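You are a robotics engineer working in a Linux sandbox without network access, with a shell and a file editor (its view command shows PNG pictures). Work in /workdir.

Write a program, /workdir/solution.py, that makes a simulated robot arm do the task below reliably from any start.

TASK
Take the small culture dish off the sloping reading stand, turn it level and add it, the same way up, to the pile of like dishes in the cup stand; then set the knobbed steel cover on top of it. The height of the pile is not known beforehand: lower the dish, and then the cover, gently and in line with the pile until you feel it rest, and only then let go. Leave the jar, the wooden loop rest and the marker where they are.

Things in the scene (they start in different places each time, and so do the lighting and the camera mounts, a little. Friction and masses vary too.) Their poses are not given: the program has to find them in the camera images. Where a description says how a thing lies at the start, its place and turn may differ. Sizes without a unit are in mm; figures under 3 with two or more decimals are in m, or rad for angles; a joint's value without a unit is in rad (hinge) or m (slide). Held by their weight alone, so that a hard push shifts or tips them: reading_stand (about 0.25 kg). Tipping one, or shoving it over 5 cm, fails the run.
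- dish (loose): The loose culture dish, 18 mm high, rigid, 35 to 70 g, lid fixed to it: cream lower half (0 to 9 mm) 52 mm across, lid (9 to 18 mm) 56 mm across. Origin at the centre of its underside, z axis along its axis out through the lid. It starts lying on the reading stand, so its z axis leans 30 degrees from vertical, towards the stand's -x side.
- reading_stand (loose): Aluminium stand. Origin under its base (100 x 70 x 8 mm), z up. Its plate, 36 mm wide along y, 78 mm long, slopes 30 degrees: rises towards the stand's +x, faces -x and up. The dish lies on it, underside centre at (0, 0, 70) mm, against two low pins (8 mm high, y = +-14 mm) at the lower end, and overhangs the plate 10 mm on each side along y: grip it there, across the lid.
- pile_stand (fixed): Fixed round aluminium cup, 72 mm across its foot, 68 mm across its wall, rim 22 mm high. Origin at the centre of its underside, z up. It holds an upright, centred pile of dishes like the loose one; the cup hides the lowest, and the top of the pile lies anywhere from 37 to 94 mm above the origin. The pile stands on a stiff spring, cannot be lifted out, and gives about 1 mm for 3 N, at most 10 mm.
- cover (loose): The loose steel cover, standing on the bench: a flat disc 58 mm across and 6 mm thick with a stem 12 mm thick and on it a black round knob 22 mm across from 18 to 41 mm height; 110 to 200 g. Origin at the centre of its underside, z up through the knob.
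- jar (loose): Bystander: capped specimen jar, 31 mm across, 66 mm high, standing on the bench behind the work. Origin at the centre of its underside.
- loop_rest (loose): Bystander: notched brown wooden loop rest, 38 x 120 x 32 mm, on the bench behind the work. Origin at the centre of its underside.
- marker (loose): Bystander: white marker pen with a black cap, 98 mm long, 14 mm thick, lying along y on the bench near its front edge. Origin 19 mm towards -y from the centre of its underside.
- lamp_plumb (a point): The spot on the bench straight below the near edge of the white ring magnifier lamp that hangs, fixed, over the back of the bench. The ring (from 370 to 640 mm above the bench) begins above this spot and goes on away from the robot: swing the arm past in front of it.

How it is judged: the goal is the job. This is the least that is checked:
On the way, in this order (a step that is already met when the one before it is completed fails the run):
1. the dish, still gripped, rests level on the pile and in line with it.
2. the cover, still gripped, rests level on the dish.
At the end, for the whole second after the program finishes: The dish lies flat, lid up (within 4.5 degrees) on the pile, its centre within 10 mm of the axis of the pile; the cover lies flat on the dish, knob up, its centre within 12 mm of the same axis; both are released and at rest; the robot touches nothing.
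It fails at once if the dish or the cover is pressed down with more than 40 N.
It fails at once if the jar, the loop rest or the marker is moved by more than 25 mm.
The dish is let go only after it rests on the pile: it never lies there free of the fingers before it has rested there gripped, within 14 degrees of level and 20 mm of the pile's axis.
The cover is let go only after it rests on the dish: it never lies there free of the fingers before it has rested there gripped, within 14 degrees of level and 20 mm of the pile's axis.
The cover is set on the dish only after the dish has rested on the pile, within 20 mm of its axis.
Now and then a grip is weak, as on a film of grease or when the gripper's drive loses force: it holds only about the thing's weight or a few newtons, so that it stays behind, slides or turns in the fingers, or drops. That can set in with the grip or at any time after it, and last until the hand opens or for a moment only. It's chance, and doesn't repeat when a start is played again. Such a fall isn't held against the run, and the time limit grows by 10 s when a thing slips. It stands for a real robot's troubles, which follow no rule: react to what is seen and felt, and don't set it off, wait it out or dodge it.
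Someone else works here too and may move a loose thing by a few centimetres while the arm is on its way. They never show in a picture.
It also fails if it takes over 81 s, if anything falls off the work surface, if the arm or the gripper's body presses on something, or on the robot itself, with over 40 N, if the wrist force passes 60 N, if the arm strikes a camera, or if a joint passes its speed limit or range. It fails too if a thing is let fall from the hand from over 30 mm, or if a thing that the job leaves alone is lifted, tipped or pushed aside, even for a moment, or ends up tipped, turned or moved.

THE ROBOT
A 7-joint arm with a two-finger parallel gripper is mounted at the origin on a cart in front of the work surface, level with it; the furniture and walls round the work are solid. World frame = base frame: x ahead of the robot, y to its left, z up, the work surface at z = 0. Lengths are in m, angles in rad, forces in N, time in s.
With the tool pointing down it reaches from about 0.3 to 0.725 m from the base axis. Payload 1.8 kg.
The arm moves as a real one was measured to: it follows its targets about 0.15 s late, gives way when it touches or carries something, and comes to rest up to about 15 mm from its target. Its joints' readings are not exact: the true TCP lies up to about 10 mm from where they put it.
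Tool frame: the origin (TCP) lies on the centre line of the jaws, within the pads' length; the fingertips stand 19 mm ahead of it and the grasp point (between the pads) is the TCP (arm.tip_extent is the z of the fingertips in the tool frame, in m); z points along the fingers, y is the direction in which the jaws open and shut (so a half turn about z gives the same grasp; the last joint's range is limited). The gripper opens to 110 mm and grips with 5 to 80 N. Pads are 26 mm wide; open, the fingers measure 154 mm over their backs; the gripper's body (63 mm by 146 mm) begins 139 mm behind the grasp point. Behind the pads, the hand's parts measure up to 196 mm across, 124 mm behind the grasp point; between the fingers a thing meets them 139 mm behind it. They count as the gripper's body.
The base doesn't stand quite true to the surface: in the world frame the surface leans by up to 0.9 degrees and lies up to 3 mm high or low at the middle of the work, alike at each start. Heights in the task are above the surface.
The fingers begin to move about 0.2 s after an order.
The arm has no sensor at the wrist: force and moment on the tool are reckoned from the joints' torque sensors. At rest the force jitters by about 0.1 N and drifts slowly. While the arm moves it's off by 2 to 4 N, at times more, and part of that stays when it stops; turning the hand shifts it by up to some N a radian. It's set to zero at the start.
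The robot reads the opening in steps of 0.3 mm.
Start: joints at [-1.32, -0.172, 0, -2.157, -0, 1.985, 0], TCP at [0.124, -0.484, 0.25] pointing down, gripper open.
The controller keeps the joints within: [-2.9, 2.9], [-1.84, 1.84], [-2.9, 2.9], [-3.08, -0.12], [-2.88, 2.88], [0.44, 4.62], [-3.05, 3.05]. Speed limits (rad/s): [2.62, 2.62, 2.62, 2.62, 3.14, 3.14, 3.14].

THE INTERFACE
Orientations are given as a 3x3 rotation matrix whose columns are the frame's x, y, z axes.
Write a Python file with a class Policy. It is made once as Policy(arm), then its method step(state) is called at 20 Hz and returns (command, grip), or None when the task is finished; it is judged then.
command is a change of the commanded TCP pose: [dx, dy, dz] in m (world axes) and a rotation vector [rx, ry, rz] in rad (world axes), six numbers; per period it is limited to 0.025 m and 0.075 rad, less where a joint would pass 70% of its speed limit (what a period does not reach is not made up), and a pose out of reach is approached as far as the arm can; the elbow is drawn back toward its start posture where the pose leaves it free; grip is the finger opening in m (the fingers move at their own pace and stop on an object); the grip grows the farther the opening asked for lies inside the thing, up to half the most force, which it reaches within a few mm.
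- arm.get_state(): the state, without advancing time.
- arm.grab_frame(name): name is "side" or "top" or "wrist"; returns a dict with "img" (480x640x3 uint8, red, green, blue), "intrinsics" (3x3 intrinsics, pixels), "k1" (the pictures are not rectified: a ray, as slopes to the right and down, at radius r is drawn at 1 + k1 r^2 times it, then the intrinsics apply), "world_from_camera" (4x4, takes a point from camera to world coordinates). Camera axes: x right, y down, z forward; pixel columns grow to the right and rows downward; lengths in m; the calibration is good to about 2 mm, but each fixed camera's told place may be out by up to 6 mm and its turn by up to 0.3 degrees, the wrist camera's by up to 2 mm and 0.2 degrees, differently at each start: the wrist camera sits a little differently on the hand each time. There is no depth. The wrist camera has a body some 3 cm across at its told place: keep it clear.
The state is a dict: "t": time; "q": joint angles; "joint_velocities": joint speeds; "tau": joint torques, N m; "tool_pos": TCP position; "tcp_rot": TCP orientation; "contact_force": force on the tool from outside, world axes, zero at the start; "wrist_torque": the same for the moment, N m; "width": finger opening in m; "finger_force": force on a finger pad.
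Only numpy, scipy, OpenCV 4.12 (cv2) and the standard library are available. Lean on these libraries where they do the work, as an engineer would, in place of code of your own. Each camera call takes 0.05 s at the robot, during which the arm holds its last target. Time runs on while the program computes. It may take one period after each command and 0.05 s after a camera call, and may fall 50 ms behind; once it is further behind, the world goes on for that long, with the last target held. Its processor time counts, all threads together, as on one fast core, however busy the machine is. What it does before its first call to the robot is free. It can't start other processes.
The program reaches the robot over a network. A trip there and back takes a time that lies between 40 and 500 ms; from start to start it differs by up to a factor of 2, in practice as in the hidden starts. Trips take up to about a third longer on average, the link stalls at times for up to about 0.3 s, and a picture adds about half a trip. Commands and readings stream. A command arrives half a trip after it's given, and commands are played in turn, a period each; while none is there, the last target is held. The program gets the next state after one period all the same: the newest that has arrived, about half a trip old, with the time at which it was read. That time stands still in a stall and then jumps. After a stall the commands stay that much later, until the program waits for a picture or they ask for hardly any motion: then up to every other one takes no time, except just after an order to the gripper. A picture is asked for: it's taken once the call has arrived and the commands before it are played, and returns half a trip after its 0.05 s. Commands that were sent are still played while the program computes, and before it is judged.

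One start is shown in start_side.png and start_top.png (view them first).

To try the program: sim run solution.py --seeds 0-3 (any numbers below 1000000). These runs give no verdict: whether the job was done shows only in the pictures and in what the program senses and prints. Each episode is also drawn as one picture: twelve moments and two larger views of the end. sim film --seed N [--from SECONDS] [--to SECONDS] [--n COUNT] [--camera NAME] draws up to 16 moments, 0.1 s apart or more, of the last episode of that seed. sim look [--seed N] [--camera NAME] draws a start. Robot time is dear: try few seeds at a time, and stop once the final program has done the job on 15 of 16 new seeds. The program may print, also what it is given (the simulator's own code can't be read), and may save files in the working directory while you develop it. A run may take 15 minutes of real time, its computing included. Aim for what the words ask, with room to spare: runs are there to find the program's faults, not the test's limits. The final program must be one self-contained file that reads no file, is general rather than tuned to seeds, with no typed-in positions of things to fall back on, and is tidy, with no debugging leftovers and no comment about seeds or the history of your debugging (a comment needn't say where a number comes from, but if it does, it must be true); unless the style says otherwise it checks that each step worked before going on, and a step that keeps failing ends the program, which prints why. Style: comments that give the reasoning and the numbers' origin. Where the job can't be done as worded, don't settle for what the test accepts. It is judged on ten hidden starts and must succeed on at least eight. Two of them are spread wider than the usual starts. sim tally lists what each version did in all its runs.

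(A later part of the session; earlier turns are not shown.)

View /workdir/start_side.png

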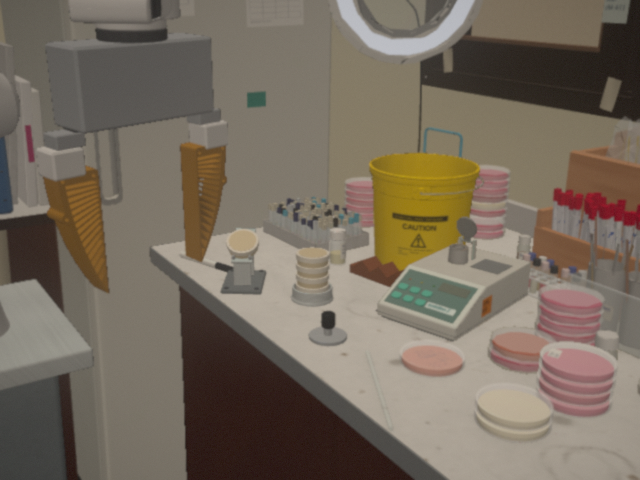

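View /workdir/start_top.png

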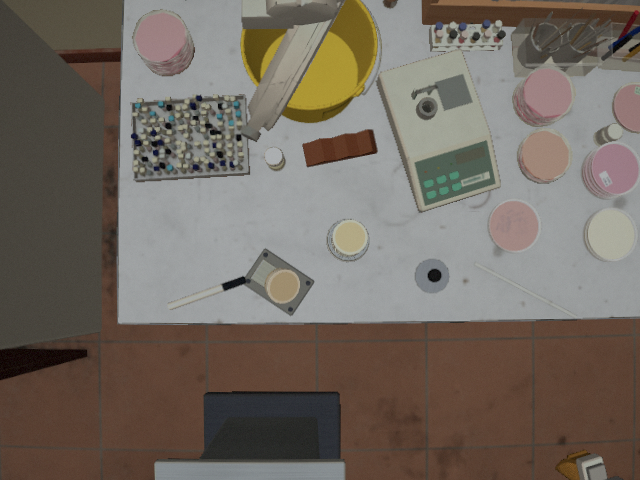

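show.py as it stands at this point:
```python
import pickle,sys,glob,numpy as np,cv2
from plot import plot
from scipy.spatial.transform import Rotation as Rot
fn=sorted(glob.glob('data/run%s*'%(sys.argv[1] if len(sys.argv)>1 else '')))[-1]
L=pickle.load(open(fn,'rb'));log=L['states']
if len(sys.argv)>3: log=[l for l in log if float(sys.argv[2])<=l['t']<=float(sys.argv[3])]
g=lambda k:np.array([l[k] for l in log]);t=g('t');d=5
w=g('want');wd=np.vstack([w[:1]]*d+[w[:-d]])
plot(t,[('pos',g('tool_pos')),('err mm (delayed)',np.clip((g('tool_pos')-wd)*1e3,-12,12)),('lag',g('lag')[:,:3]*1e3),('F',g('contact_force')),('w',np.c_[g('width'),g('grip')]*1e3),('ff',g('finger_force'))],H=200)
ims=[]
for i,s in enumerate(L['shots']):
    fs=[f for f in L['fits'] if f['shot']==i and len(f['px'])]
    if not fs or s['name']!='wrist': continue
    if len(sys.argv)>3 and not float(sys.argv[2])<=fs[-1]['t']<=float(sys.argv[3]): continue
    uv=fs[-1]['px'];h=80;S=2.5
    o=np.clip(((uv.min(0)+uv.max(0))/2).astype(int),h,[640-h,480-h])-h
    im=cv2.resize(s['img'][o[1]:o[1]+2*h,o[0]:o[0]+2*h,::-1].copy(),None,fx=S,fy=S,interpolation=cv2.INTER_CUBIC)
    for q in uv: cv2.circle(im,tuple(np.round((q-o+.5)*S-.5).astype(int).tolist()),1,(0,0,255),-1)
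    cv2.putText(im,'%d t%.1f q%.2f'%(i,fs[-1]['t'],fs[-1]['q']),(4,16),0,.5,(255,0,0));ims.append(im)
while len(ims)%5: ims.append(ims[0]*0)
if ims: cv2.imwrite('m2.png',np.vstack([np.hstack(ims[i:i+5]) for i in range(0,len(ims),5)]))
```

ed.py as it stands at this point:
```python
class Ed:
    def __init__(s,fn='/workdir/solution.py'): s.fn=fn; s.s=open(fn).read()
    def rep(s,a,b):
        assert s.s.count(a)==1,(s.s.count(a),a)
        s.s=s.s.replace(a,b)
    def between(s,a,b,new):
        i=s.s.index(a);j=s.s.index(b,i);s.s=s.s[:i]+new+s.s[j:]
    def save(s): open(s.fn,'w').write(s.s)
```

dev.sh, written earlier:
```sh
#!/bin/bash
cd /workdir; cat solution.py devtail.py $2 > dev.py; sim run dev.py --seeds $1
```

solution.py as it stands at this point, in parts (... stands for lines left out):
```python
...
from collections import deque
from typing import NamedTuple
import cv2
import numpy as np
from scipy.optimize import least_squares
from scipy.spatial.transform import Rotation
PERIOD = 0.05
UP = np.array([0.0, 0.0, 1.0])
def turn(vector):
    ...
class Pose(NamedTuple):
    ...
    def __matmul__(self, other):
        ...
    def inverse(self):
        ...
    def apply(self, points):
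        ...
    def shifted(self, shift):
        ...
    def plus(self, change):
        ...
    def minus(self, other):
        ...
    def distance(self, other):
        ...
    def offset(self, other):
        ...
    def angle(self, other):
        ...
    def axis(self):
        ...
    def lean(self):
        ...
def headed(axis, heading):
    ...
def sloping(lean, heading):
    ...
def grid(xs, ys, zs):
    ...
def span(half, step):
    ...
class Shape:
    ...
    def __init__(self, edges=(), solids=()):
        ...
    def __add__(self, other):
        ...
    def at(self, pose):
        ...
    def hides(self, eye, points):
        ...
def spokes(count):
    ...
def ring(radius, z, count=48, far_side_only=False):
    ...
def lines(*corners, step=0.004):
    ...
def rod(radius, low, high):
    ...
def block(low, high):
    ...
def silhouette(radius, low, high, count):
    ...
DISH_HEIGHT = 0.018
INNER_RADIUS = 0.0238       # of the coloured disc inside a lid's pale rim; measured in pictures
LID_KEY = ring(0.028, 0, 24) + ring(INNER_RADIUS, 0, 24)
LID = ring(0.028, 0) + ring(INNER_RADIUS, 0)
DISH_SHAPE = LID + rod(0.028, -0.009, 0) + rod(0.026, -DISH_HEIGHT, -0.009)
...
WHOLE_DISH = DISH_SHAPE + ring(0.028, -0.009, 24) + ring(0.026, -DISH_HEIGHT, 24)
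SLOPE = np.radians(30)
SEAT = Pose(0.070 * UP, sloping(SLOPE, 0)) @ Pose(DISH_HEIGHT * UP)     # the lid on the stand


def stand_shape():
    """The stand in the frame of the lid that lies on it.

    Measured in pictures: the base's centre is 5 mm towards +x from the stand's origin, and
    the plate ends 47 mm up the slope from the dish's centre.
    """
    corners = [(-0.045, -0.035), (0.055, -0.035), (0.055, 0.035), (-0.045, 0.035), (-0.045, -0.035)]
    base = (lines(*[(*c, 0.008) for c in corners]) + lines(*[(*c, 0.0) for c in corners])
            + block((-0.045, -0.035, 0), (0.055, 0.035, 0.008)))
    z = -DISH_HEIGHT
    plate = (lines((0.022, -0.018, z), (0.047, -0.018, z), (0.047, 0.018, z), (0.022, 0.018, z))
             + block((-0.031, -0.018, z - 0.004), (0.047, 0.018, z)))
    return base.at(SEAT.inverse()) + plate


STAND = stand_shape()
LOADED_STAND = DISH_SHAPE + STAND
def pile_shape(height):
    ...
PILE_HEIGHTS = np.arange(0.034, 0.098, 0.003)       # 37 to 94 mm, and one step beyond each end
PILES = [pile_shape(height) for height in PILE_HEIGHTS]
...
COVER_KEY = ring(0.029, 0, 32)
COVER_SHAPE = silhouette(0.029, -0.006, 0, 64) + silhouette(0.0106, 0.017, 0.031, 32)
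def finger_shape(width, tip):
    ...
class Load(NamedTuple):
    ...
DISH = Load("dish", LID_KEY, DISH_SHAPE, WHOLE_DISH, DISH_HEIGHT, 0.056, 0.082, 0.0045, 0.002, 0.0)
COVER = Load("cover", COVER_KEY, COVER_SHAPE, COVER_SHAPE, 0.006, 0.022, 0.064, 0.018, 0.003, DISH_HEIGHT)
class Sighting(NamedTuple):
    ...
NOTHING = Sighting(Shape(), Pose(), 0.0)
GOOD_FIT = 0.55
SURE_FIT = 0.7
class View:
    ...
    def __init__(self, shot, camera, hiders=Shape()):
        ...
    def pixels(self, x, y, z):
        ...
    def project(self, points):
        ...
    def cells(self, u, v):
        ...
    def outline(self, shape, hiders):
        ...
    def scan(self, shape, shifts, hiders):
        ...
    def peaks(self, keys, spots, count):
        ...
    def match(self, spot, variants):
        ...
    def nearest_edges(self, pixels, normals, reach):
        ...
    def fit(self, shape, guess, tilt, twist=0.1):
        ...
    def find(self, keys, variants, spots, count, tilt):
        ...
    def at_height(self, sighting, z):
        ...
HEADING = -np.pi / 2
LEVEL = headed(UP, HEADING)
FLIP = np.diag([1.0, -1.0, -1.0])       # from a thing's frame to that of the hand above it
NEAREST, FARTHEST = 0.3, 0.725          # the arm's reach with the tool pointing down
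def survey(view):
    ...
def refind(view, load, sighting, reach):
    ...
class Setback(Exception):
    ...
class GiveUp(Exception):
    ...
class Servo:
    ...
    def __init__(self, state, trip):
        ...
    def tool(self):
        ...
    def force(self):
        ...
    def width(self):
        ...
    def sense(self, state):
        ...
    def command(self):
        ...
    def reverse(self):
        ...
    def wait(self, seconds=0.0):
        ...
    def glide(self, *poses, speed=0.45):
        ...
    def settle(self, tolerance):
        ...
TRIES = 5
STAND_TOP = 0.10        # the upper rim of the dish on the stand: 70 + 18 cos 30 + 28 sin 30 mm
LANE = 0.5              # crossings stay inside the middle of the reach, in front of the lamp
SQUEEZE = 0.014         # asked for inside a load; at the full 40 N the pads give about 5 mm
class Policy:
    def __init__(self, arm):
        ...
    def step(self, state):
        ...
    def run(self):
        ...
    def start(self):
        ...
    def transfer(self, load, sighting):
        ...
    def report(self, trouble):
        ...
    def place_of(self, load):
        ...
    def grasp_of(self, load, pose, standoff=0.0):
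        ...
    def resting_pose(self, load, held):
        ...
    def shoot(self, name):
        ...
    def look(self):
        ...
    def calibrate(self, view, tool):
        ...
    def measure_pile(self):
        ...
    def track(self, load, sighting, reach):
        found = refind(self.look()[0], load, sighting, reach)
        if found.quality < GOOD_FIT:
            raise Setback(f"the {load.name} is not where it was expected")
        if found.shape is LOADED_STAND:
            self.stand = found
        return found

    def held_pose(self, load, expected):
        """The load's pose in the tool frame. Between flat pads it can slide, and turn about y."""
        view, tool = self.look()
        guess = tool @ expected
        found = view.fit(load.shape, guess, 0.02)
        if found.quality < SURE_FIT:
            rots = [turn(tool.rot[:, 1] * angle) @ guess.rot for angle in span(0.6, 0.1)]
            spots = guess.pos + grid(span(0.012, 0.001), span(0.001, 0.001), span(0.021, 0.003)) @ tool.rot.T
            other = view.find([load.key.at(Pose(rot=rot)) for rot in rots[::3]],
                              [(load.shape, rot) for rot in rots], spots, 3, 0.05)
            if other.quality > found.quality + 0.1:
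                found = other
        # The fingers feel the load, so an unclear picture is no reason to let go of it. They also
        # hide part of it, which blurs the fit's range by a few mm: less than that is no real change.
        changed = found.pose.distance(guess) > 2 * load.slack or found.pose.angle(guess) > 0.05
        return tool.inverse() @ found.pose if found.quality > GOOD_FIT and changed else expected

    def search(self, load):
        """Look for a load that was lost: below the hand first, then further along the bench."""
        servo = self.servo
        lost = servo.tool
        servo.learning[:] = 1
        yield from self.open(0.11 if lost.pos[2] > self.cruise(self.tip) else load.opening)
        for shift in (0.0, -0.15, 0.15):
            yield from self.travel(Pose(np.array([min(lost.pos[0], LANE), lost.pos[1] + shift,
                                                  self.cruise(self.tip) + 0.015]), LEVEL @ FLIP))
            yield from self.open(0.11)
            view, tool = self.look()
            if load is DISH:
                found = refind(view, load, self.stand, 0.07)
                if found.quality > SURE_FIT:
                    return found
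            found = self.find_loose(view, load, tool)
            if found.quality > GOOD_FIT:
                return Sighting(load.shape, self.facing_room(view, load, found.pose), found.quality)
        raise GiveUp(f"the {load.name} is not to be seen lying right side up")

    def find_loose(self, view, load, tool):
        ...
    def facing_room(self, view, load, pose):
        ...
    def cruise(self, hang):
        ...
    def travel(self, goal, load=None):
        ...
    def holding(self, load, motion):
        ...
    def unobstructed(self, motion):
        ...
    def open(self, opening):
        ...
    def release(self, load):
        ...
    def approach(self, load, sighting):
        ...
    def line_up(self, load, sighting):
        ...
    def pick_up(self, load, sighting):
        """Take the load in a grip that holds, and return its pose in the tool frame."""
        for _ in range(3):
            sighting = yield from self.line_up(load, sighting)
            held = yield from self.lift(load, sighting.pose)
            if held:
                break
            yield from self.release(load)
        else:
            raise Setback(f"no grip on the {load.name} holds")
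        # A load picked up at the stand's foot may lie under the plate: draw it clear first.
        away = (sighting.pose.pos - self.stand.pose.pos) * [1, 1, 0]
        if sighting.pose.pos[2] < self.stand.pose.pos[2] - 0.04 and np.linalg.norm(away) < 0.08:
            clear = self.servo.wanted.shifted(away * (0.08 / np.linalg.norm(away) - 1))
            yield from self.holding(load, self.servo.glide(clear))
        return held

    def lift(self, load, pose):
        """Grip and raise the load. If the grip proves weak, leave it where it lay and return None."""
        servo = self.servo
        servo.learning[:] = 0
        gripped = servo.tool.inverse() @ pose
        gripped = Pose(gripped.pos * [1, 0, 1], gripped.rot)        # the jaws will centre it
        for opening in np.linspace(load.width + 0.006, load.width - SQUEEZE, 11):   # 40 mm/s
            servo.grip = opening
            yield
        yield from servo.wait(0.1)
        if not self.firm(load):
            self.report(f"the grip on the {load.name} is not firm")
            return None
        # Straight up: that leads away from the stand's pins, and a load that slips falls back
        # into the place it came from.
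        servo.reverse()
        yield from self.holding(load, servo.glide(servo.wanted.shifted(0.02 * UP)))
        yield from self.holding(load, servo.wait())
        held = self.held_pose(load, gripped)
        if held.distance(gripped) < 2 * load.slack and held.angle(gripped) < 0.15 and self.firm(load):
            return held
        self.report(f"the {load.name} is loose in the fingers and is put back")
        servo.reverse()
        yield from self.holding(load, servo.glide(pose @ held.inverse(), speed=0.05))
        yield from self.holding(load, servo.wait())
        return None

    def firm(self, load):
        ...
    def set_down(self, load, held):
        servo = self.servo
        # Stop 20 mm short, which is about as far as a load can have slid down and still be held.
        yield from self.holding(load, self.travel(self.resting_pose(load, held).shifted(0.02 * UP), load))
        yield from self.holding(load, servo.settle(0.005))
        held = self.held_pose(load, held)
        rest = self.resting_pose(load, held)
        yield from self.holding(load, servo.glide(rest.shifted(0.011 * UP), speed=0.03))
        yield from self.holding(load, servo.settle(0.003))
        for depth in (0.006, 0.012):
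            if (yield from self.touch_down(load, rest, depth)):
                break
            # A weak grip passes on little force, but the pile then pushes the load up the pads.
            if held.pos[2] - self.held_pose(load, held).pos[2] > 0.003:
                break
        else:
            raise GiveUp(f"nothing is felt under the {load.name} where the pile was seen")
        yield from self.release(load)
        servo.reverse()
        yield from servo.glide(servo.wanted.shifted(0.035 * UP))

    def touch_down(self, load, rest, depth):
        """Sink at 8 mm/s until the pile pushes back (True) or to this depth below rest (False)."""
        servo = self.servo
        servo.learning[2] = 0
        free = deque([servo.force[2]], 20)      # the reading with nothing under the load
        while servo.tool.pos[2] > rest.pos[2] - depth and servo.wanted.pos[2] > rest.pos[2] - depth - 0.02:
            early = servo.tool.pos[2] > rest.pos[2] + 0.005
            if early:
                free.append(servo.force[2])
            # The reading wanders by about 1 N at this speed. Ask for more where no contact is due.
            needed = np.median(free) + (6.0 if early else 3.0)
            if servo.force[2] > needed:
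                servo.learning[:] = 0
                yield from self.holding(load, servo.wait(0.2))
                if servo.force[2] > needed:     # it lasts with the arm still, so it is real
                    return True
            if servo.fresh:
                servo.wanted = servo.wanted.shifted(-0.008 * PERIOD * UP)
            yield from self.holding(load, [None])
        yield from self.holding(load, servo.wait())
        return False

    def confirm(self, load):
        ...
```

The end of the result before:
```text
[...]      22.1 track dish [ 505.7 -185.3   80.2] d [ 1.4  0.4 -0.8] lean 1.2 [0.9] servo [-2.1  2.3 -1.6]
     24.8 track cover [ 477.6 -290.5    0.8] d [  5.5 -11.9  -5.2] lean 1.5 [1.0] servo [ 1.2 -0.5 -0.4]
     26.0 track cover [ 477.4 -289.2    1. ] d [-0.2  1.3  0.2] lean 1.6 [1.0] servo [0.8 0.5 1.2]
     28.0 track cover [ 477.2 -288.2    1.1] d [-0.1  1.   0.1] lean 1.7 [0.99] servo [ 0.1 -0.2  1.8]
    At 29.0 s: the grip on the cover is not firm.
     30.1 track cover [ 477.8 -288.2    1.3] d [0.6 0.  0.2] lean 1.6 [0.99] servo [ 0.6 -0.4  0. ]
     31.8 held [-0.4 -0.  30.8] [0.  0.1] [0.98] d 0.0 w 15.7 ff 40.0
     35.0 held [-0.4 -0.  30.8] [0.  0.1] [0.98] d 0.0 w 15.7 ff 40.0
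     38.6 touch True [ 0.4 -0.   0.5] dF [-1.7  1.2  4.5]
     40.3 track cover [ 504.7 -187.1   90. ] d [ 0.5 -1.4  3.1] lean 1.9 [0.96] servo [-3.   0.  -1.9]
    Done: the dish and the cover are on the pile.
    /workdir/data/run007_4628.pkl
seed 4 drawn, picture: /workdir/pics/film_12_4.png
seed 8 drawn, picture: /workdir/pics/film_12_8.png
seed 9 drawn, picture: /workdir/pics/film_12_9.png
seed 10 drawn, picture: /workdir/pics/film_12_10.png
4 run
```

```bash
cd /workdir; python3 show.py 006 5 24
```

View /workdir/m2.png

View /workdir/m.png

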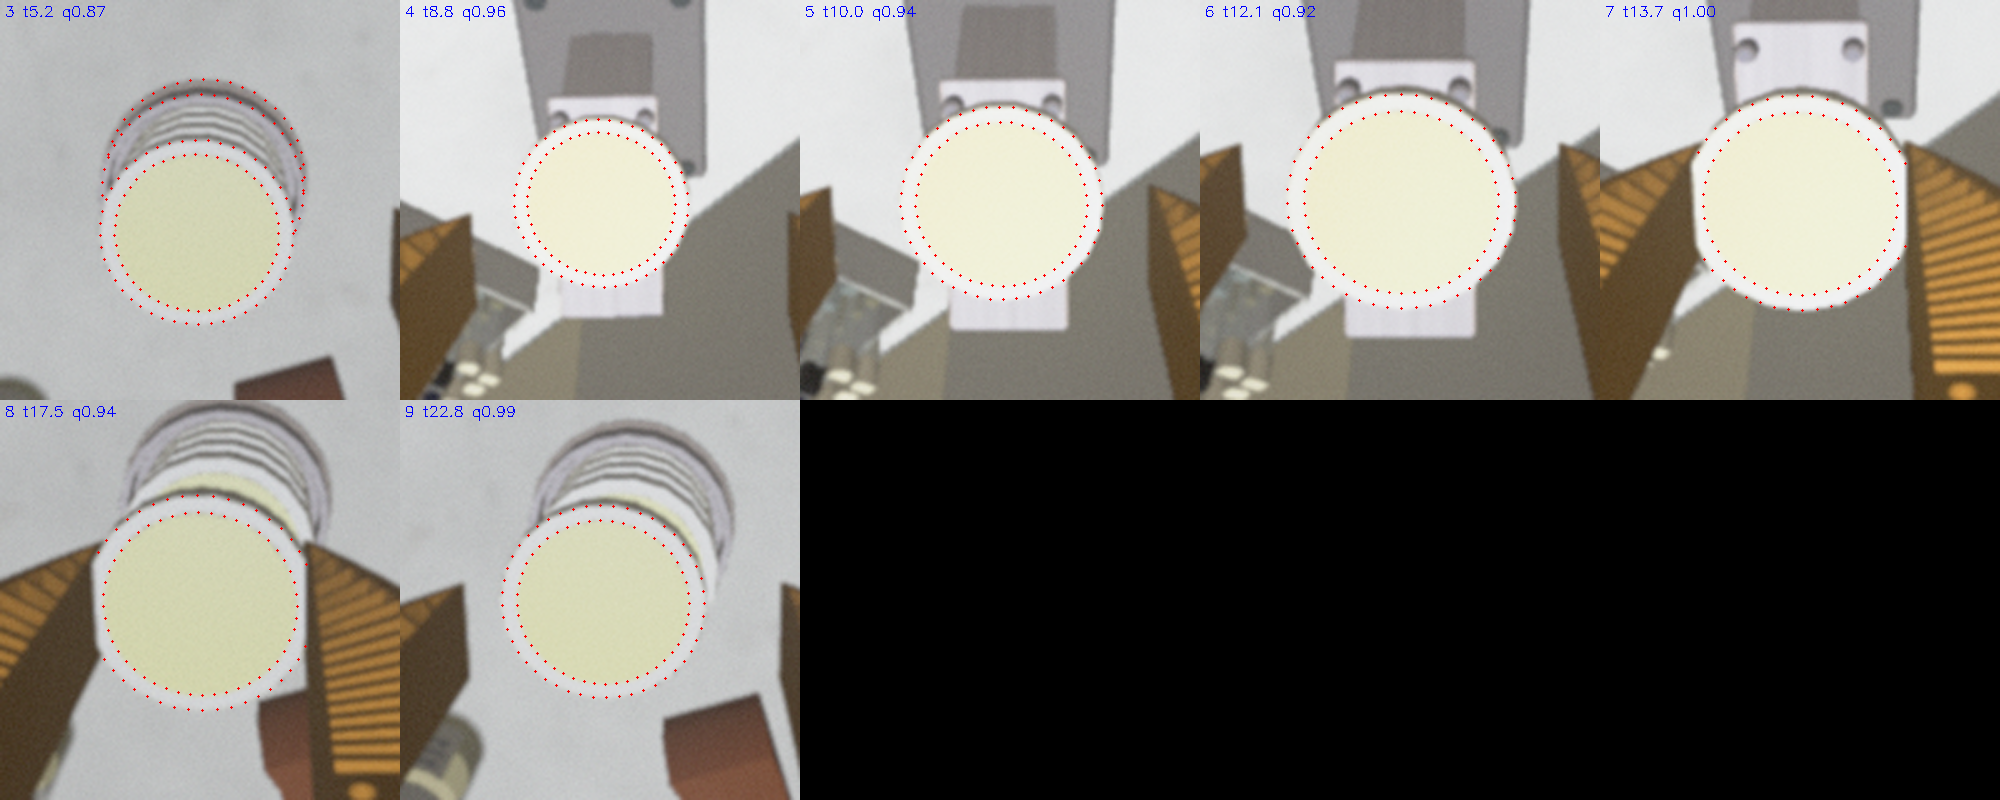

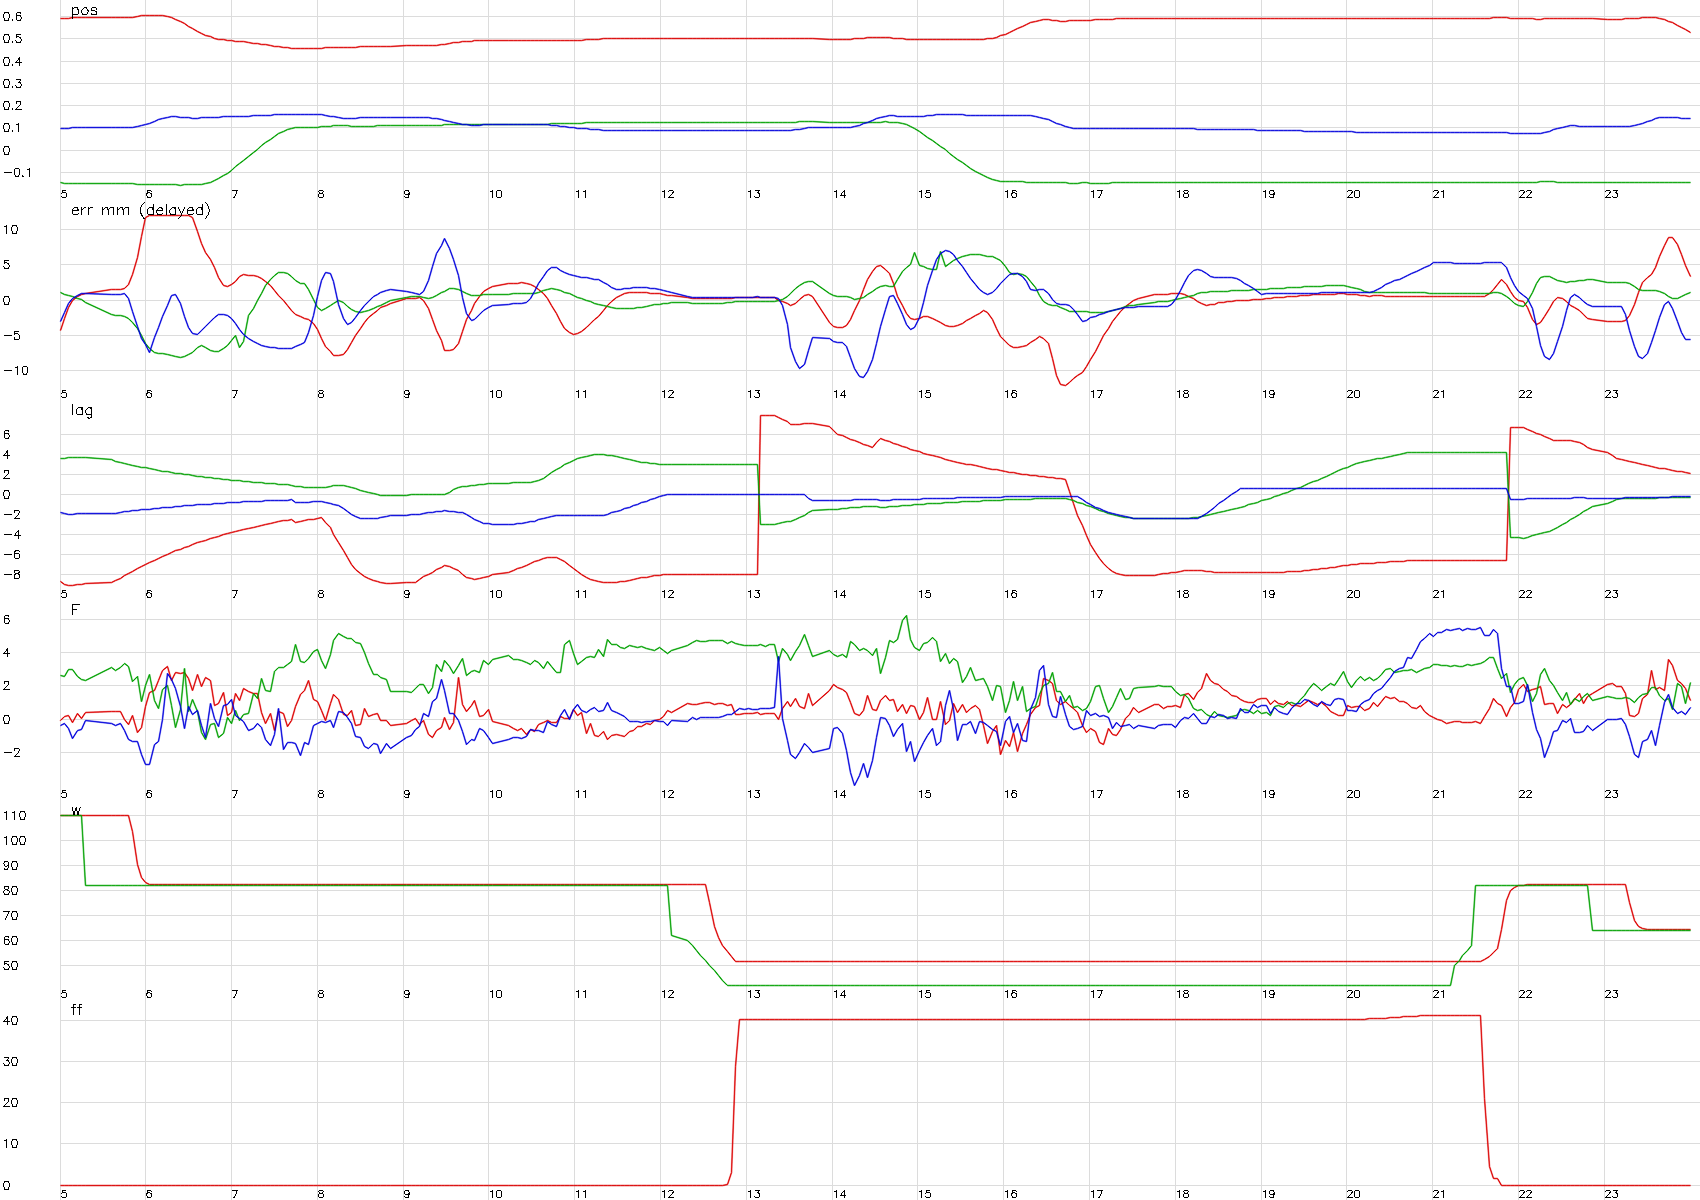

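```bash
cd /workdir; cat > lib.py <<'E'
import pickle,glob,time
from solution import *
np.set_printoptions(precision=1,suppress=True,linewidth=170)
def load(n): return pickle.load(open(glob.glob('/workdir/data/run%03d*'%n)[0],'rb'))
def view(L,i):
    s=L['shots'][i];T=s['world_from_camera'];st=s['state'];tool=Pose(st['tool_pos'],st['tcp_rot'])
    return View(s,Pose(T[:3,3]-st['tcp_rot']@s['err'],T[:3,:3]),finger_shape(st['width'],.019).at(tool)),tool
def draw(v,s,h=100,S=3):
    uv=v.outline(s.shape.at(s.pose),v.hiders)[1]
    o=np.clip(((uv.min(0)+uv.max(0))/2).astype(int),h,[640-h,480-h])-h
    im=cv2.resize(v.image[o[1]:o[1]+2*h,o[0]:o[0]+2*h,::-1].astype(np.uint8),None,fx=S,fy=S,interpolation=cv2.INTER_CUBIC)
    for q in uv: cv2.circle(im,tuple(np.round((q-o+.5)*S-.5).astype(int).tolist()),1,(0,0,255),-1)
    return im
E
cat > t9.py <<'E'
from lib import *
ims=[]
for n in (6,7,8,9):
    L=load(n)
    for i in (4,5,6):
        v,tool=view(L,i);f=[f for f in L['fits'] if f['shot']==i]
        p=Pose(f[0]['pos'],f[0]['rot']);a=tool.inverse()@p;b=tool.inverse()@Pose(f[1]['pos'],f[1]['rot'])
        print(n,i,'rigid',a.pos*1e3,np.degrees(a.axis[:2]),'lid only',b.pos*1e3)
        if i==6: ims.append(draw(v,Sighting(LOADED_STAND,p,0)))
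    for i in (7,8):
        v,tool=view(L,i);f=[f for f in L['fits'] if f['shot']==i][0];a=tool.inverse()@Pose(f['pos'],f['rot']);print('   held',a.pos*1e3,np.degrees(a.axis[:2]))
cv2.imwrite('m.png',np.hstack(ims[:3]))
E
python3 t9.py
```

View /workdir/m.png

```text
6 4 rigid [ -1.2 -14.3  75.9] [0.2 0.5] lid only [ -1.2 -14.2  75.9]
6 5 rigid [ 2.2  1.6 35.3] [0.  0.5] lid only [ 2.3  1.6 35.1]
6 6 rigid [1.5 1.4 5.1] [-1.3  0. ] lid only [1.6 1.4 4.8]
   held [0.7 0.1 3.6] [-0.   0.8]
   held [ 0.2 -0.5  4.7] [-0.3  0.2]
7 4 rigid [ 9.7 -5.5 74.6] [-1.5  0.4] lid only [ 9.7 -5.5 74.6]
7 5 rigid [-2.1  0.3 33.9] [-0.4  0.2] lid only [-2.1  0.3 33.5]
7 6 rigid [-0.3  0.7  6. ] [-0.2 -0. ] lid only [-0.2  0.7  5.5]
   held [-1.6 -0.5  4.5] [1.  0.3]
   held [-0.8 -0.5  5.5] [1.  0.5]
8 4 rigid [ 9.4 -0.1 74.5] [-0.1  2. ] lid only [ 9.2 -0.1 75. ]
8 5 rigid [-1.9  0.4 36.4] [0.1 0.1] lid only [-2.   0.4 36.7]
8 6 rigid [-0.6 -0.5  5.9] [ 0.4 -0.3] lid only [-0.8 -0.6  6.3]
   held [-1.4 -0.2  3.9] [0.2 0.4]
   held [-0.5 -0.6  5.5] [0.4 0.2]
9 4 rigid [ 3.4 -5.5 79.5] [ 0. -1.] lid only [ 3.3 -5.6 79.6]
9 5 rigid [-0.8  3.5 36.5] [ 0.1 -0. ] lid only [-0.9  3.5 36.8]
9 6 rigid [0.2 1.2 5.1] [-1.  0.] lid only [0.1 1.2 5.1]
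   held [-2.  -0.6  2.5] [0.3 0.5]
   held [-0.3 -0.6  4.8] [0.2 0.4]
```

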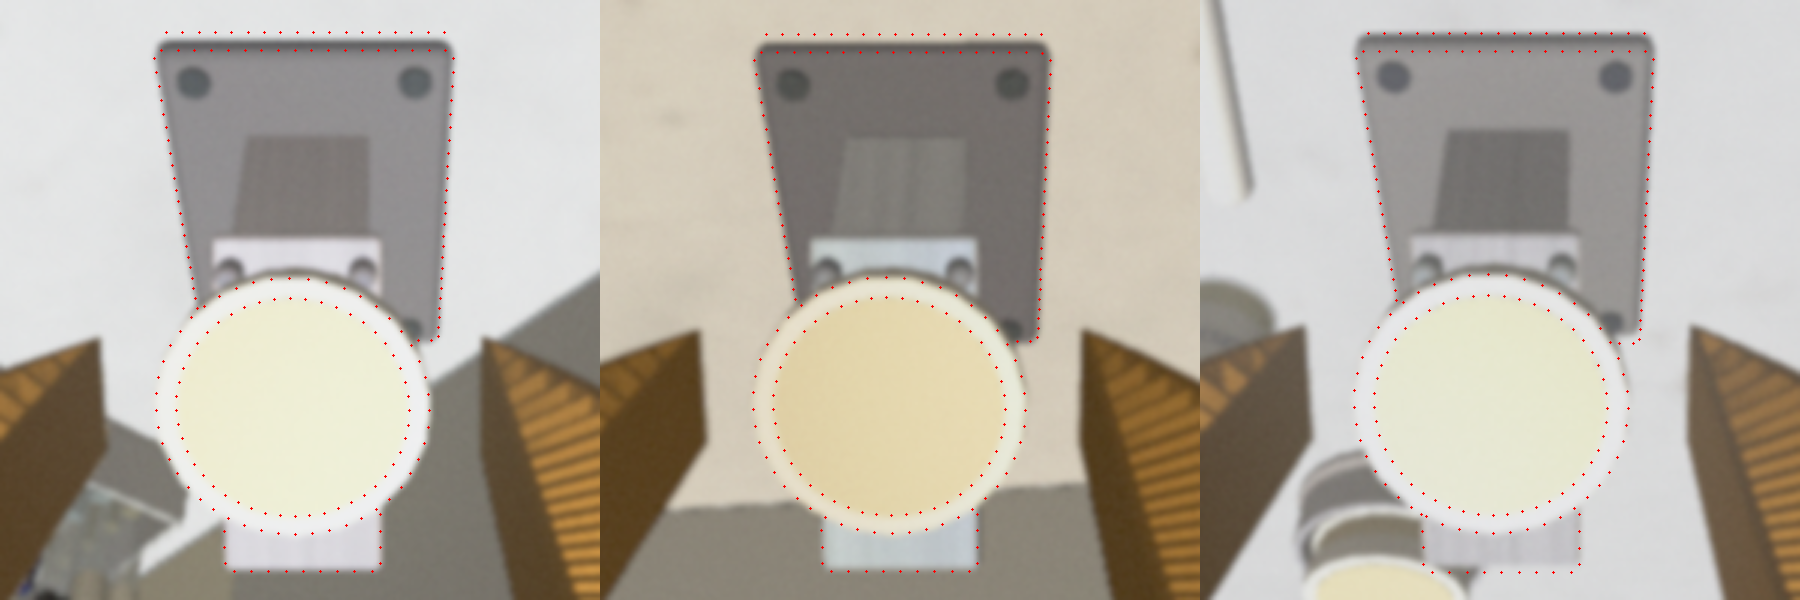

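```bash
cd /workdir; python3 - <<'E'
from ed import Ed
e=Ed()
e.rep("lines(*[(*c, 0.0) for c in corners])","lines(*[(*c, 0.003) for c in corners])")
e.rep('''the base's centre is 5 mm towards +x from the stand's origin, and
    the plate ends 47 mm up the slope from the dish's centre.''','''the base's centre is 5 mm towards +x from the stand's origin, its
    sides end 3 mm above the bench, and the plate ends 47 mm up the slope from the dish's centre.''')
e.between("        # The fingers feel the load, so","    def search",'''        if found.quality < GOOD_FIT:
            return expected     # the fingers feel the load, so an unclear picture is no reason to let go
        if found.pose.distance(guess) < 2 * load.slack and found.pose.angle(guess) < 0.05:
            # The fingers hide part of the load, which blurs its range and tilt by about this
            # much. Its direction from the camera stays sharp, so take only that.
            ray = found.pose.pos - view.eye
            ray *= (guess.pos - view.eye) @ tool.axis / (ray @ tool.axis)
            return tool.inverse() @ Pose(view.eye + ray, guess.rot)
        return tool.inverse() @ found.pose

''')
e.rep('''        yield from self.release(load)
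        servo.reverse()
''','''        # The arm is wound up by the push, and would drag the load sideways as the pads let go.
        yield from servo.glide(servo.wanted.shifted(0.7 * (servo.tool.pos[2] - servo.wanted.pos[2]) * UP))
        yield from self.release(load)
        servo.reverse()
''')
e.rep('''        yield from self.holding(load, servo.wait())
        return False''','''        servo.learning[:] = 0
        yield from self.holding(load, servo.wait())
        return False''')
e.save()
E
cat > drop.py <<'E'

_Q = Policy
import random
class Policy(_Q):
    """Test only: open the fingers for a moment at a random point of each load's first carry."""
    dropped = ()
    drop_at = None
    def set_down(self, load, held):
        if load.name not in self.dropped and load.name in WHICH:
            self.dropped += (load.name,)
            random.seed(int(self.pile.pose.pos[0]*1e7) + len(self.dropped))
            self.drop_at = self.servo.state['t'] + random.uniform(*WHEN); self.drop_w = load.width + 0.001
            self.note('will drop at', round(self.drop_at, 1))
        yield from _Q.set_down(self, load, held)
    def step(self, state):
        r = _Q.step(self, state)
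        if r and self.drop_at and self.drop_at < state['t'] < self.drop_at + 0.3:
            return r[0], self.drop_w
        return r
WHICH = ('dish', 'cover'); WHEN = (0.2, 2.5)
E
./dev.sh 11-14 drop.py | cut -c1-230 | grep -v "track"
```

```text
seed 11: ran (50.58 s, 1.83 s of it while the program computed)
  peaks (forces smoothed over 0.04 s; joint_speed as a share of its limit): {'wrist_N': 45.18, 'joint_speed': 0.36}
  printed:
      0.3 top pile [ 471.5 -126.3   34. ] q [0.85, 0.91, 1.0] delay 5
      5.1 pile [ 484.7 -129.8   69.3] [-0.7  0.1] [1.0, 0.9] cal [-1.8  1.   0.5]
     13.3 held [-0.3 -0.3  5.9] [-0.2 -0.1] [0.9] d 0.7 w 51.2 ff 40.0
     13.3 will drop at 14.0
    At 14.8 s: the dish slipped out of the fingers.
     16.9 search [ 484.1 -129.2   90.2] lean 0.3 q 0.68 head -135 [0.23, 0.15, 0.56, 0.55, 0.44, 0.5, 0.47, 0.53, 0.41, 0.46, 0.42, 0.45, 0.68, 0.65, 0.58, 0.66, 0.23, 0.27]
     24.6 held [-1.3 -0.5  5.7] [0.7 0. ] [0.98] d 0.5 w 51.5 ff 40.5
    At 25.6 s: the dish slipped out of the fingers.
     27.3 search [ 484.6 -137.6   81.2] lean 10.3 q 0.64 head 92 [0.21, 0.23, 0.58, 0.6, 0.62, 0.59, 0.45, 0.44, 0.0, 0.0, 0.33, 0.49, 0.64, 0.7, 0.44, 0.46, 0.14, 0.21]
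     37.7 held [-0.2 -0.1  4.1] [0.  0.1] [0.95] d 0.3 w 51.5 ff 40.0
    At 38.7 s: the dish slipped out of the fingers.
     40.6 search [ 478.4 -270.3   16.9] lean 3.8 q 0.59 head -90 [0.13, 0.16, 0.5, 0.5, 0.56, 0.68, 0.59, 0.57, 0.0, 0.0, 0.35, 0.49, 0.93, 0.9, 0.47, 0.37, 0.15, 0.19]
    At 43.6 s: the dish is not where it was expected.
     45.8 search [400.9 -45.3  -5.4] lean 2.8 q 0.61 head -75 [0.13, 0.15, 0.61, 0.53, 0.54, 0.52, 0.56, 0.6, 0.34, 0.34, 0.44, 0.5, 0.46, 0.57, 0.35, 0.38, 0.05, 0.02]
    At 49.0 s: the dish is not where it was expected.
    Stopped: the dish is not on the pile after 5 tries.
    /workdir/data/run010_4828.pkl
seed 12: ran (76.77 s, 1.68 s of it while the program computed)
  peaks (forces smoothed over 0.04 s; joint_speed as a share of its limit): {'wrist_N': 3.86, 'joint_speed': 0.42}
  printed:
      0.2 top pile [484.  107.6  43. ] q [0.96, 0.67, 1.0] delay 5
      5.5 pile [492.5 106.3  38.5] [-1.  -0.7] [1.0, 0.91] cal [ 0.3 -0.1 -1.7]
     13.9 held [-0.8 -0.4  5.8] [-0.  -0.3] [0.98] d 0.6 w 51.2 ff 40.0
     13.9 will drop at 15.9
    At 16.6 s: the dish slipped out of the fingers.
     18.7 search [510.5  93.7  54. ] lean 2.8 q 0.89 head -15 [0.19, 0.12, 0.61, 0.57, 0.49, 0.57, 0.41, 0.43, 0.56, 0.55, 0.26, 0.27, 0.89, 0.96, 0.4, 0.51, 0.17, 0.19]
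     26.5 held [-1.  -0.4  5.9] [ 0.2 -0.2] [0.96] d 0.8 w 51.2 ff 40.0
     29.8 held [-0.9 -0.4  5.9] [ 0.2 -0.2] [0.98] d 0.1 w 51.2 ff 40.0
     33.6 touch True [ 0.3  0.4 -0.1] dF [-0.1 -1.2  4.2]
     43.6 held [-1.5 -0.3 32.5] [-0.1  0.1] [1.0] d 0.5 w 18.0 ff 40.0
     43.6 will drop at 44.5
    At 45.3 s: the cover slipped out of the fingers.
     47.4 search [ 437.8 -233.6    3.6] lean 0.9 q 1.00 head -150 [1.0, 0.77, 0.77, 0.46, 0.0, 0.0, 0.18, 0.31, 0.36, 0.32, 0.08, 0.08, 0.08, 0.12, 0.18, 0.3]
     54.8 held [-0.8 -0.3 32.9] [ 0. -0.] [1.0] d 0.6 w 18.0 ff 40.0
    At 55.4 s: the cover slipped out of the fingers.
     58.1 search [ 435.5 -233.9    1.7] lean 1.2 q 1.00 head -150 [1.0, 0.66, 0.26, 0.24, 0.18, 0.28, 0.3, 0.31, 0.0, 0.0, 0.0, 0.0, 0.0, 0.02, 0.31, 0.3]
     65.7 held [-1.  -0.3 32.8] [ 0.1 -0. ] [0.94] d 0.7 w 15.7 ff 40.0
     69.7 held [-1.  -0.3 32.8] [ 0.1 -0. ] [0.87] d 0.1 w 15.7 ff 40.0
     73.5 touch True [0.4 0.1 0.2] dF [-0.7  0.3  5.1]
    Done: the dish and the cover are on the pile.
    /workdir/data/run014_5519.pkl
seed 13: ran (64.66 s, 1.52 s of it while the program computed)
  peaks (forces smoothed over 0.04 s; joint_speed as a share of its limit): {'wrist_N': 3.86, 'joint_speed': 0.43}; upsets: ['cover was moved 32 mm at 2.1 s']
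  printed:
      0.3 top pile [526.6 104.8  34. ] q [0.99, 0.93, 1.0] delay 5
      5.9 pile [525.9  98.8  39.8] [-0.5  0.5] [1.0, 0.91] cal [-0.5  1.1  0.1]
     13.7 held [-1.  -0.1  5.8] [-0.3 -0.2] [0.98] d 0.5 w 51.2 ff 40.1
     13.7 will drop at 15.6
    At 16.3 s: the dish slipped out of the fingers.
     18.4 search [525.3  92.6  53.7] lean 1.7 q 0.93 head -90 [0.16, 0.19, 0.64, 0.94, 0.56, 0.52, 0.44, 0.45, 0.32, 0.54, 0.4, 0.37, 0.93, 0.96, 0.41, 0.42, 0.24, 0.24]
     25.7 held [-1.5 -0.3  6.5] [0.2 0. ] [0.98] d 0.8 w 51.2 ff 40.1
     28.1 held [-1.5 -0.2  6.5] [0.2 0. ] [0.96] d 0.0 w 51.2 ff 40.1
     32.1 touch True [ 0.8 -0.1 -2.7] dF [-0.6 -0.8  4.9]
     42.4 held [-2.9 -0.  31.8] [0.1 0.2] [0.98] d 0.4 w 18.0 ff 40.0
     42.4 will drop at 43.6
    At 44.3 s: the cover slipped out of the fingers.
     46.5 search [ 478.1 -224.5    4.7] lean 0.8 q 0.99 head -60 [0.99, 0.76, 0.4, 0.51, 0.38, 0.48, 0.55, 0.5, 0.18, 0.34, 0.4, 0.38, 0.24, 0.26, 0.25, 0.29]
     53.6 held [-2.   0.  32.8] [-0.1  0. ] [1.0] d 0.4 w 18.0 ff 40.0
     57.6 held [-1.9 -0.  32.8] [-0.1  0. ] [0.89] d 0.1 w 18.0 ff 40.0
     61.5 touch True [ 0.5 -0.7 -0.6] dF [-1.2 -0.5  4.3]
    Done: the dish and the cover are on the pile.
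    /workdir/data/run011_4878.pkl
seed 14: stopped at 81.00 s: out of time (81.0 s, 2.27 s of it while the program computed)
  peaks (forces smoothed over 0.04 s; joint_speed as a share of its limit): {'wrist_N': 17.38, 'joint_speed': 0.36}
  printed:
      0.3 top pile [513.   70.7  76. ] q [0.98, 0.88, 1.0] delay 5
      5.7 pile [524.4  63.3  69.3] [-0.9 -0.1] [0.98, 0.84] cal [-1.2  0.5 -0.3]
     13.4 held [-1.5 -0.4  6.3] [-0.4 -0.1] [0.93] d 0.8 w 51.2 ff 40.3
     13.4 will drop at 14.4
    At 15.1 s: the dish slipped out of the fingers.
     16.9 search [455.    3.4   6.6] lean 0.1 q 1.00 head -90 [0.17, 0.2, 1.0, 1.0, 0.52, 0.47, 0.43, 0.46, 0.49, 0.48, 0.34, 0.63, 0.88, 0.89, 0.49, 0.5, 0.19, 0.26]
    At 23.6 s: the fingers met something on the way in.
     25.9 search [455.1   4.3   8.3] lean 1.0 q 0.89 head -90 [0.26, 0.18, 0.89, 0.85, 0.49, 0.46, 0.5, 0.74, 0.36, 0.44, 0.35, 0.5, 0.88, 0.81, 0.5, 0.66, 0.17, 0.25]
     34.7 held [ 0.1 -0.3  5.6] [-0.3 -0. ] [0.82] d 0.8 w 51.2 ff 40.6
     37.8 held [ 0.1 -0.3  5.6] [-0.3 -0. ] [0.81] d 0.0 w 51.2 ff 40.5
     41.5 touch True [ 0.4 -0.2 -0.6] dF [-0.2  1.8  4.1]
     51.7 held [-1.8 -0.3 32.7] [-0.1  0.1] [0.98] d 0.3 w 18.0 ff 40.0
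     51.7 will drop at 53.5
    At 54.2 s: the cover slipped out of the fingers.
     56.4 search [542.7 113.9  20.4] lean 4.3 q 0.64 head -90 [0.64, 0.39, 0.46, 0.52, 0.28, 0.34, 0.21, 0.36, 0.56, 0.45, 0.34, 0.57, 0.41, 0.42, 0.32, 0.29]
    At 67.4 s: the fingers cannot be lined up with the cover.
     69.8 search [598.1  28.6   6.1] lean 33.7 q 0.59 head -33 [0.47, 0.59, 0.67, 0.67, 0.39, 0.43, 0.28, 0.44, 0.29, 0.38, 0.45, 0.48, 0.33, 0.41, 0.29, 0.31]
    At 74.8 s: the cover is not where it was expected.
    /workdir/data/run012_4620.pkl
    /workdir/data/run013_4620.pkl
seed 11 drawn, picture: /workdir/pics/film_16_11.png
seed 12 drawn, picture: /workdir/pics/film_16_12.png
seed 13 drawn, picture: /workdir/pics/film_16_13.png
seed 14 drawn, picture: /workdir/pics/film_16_14.png
4 run
```

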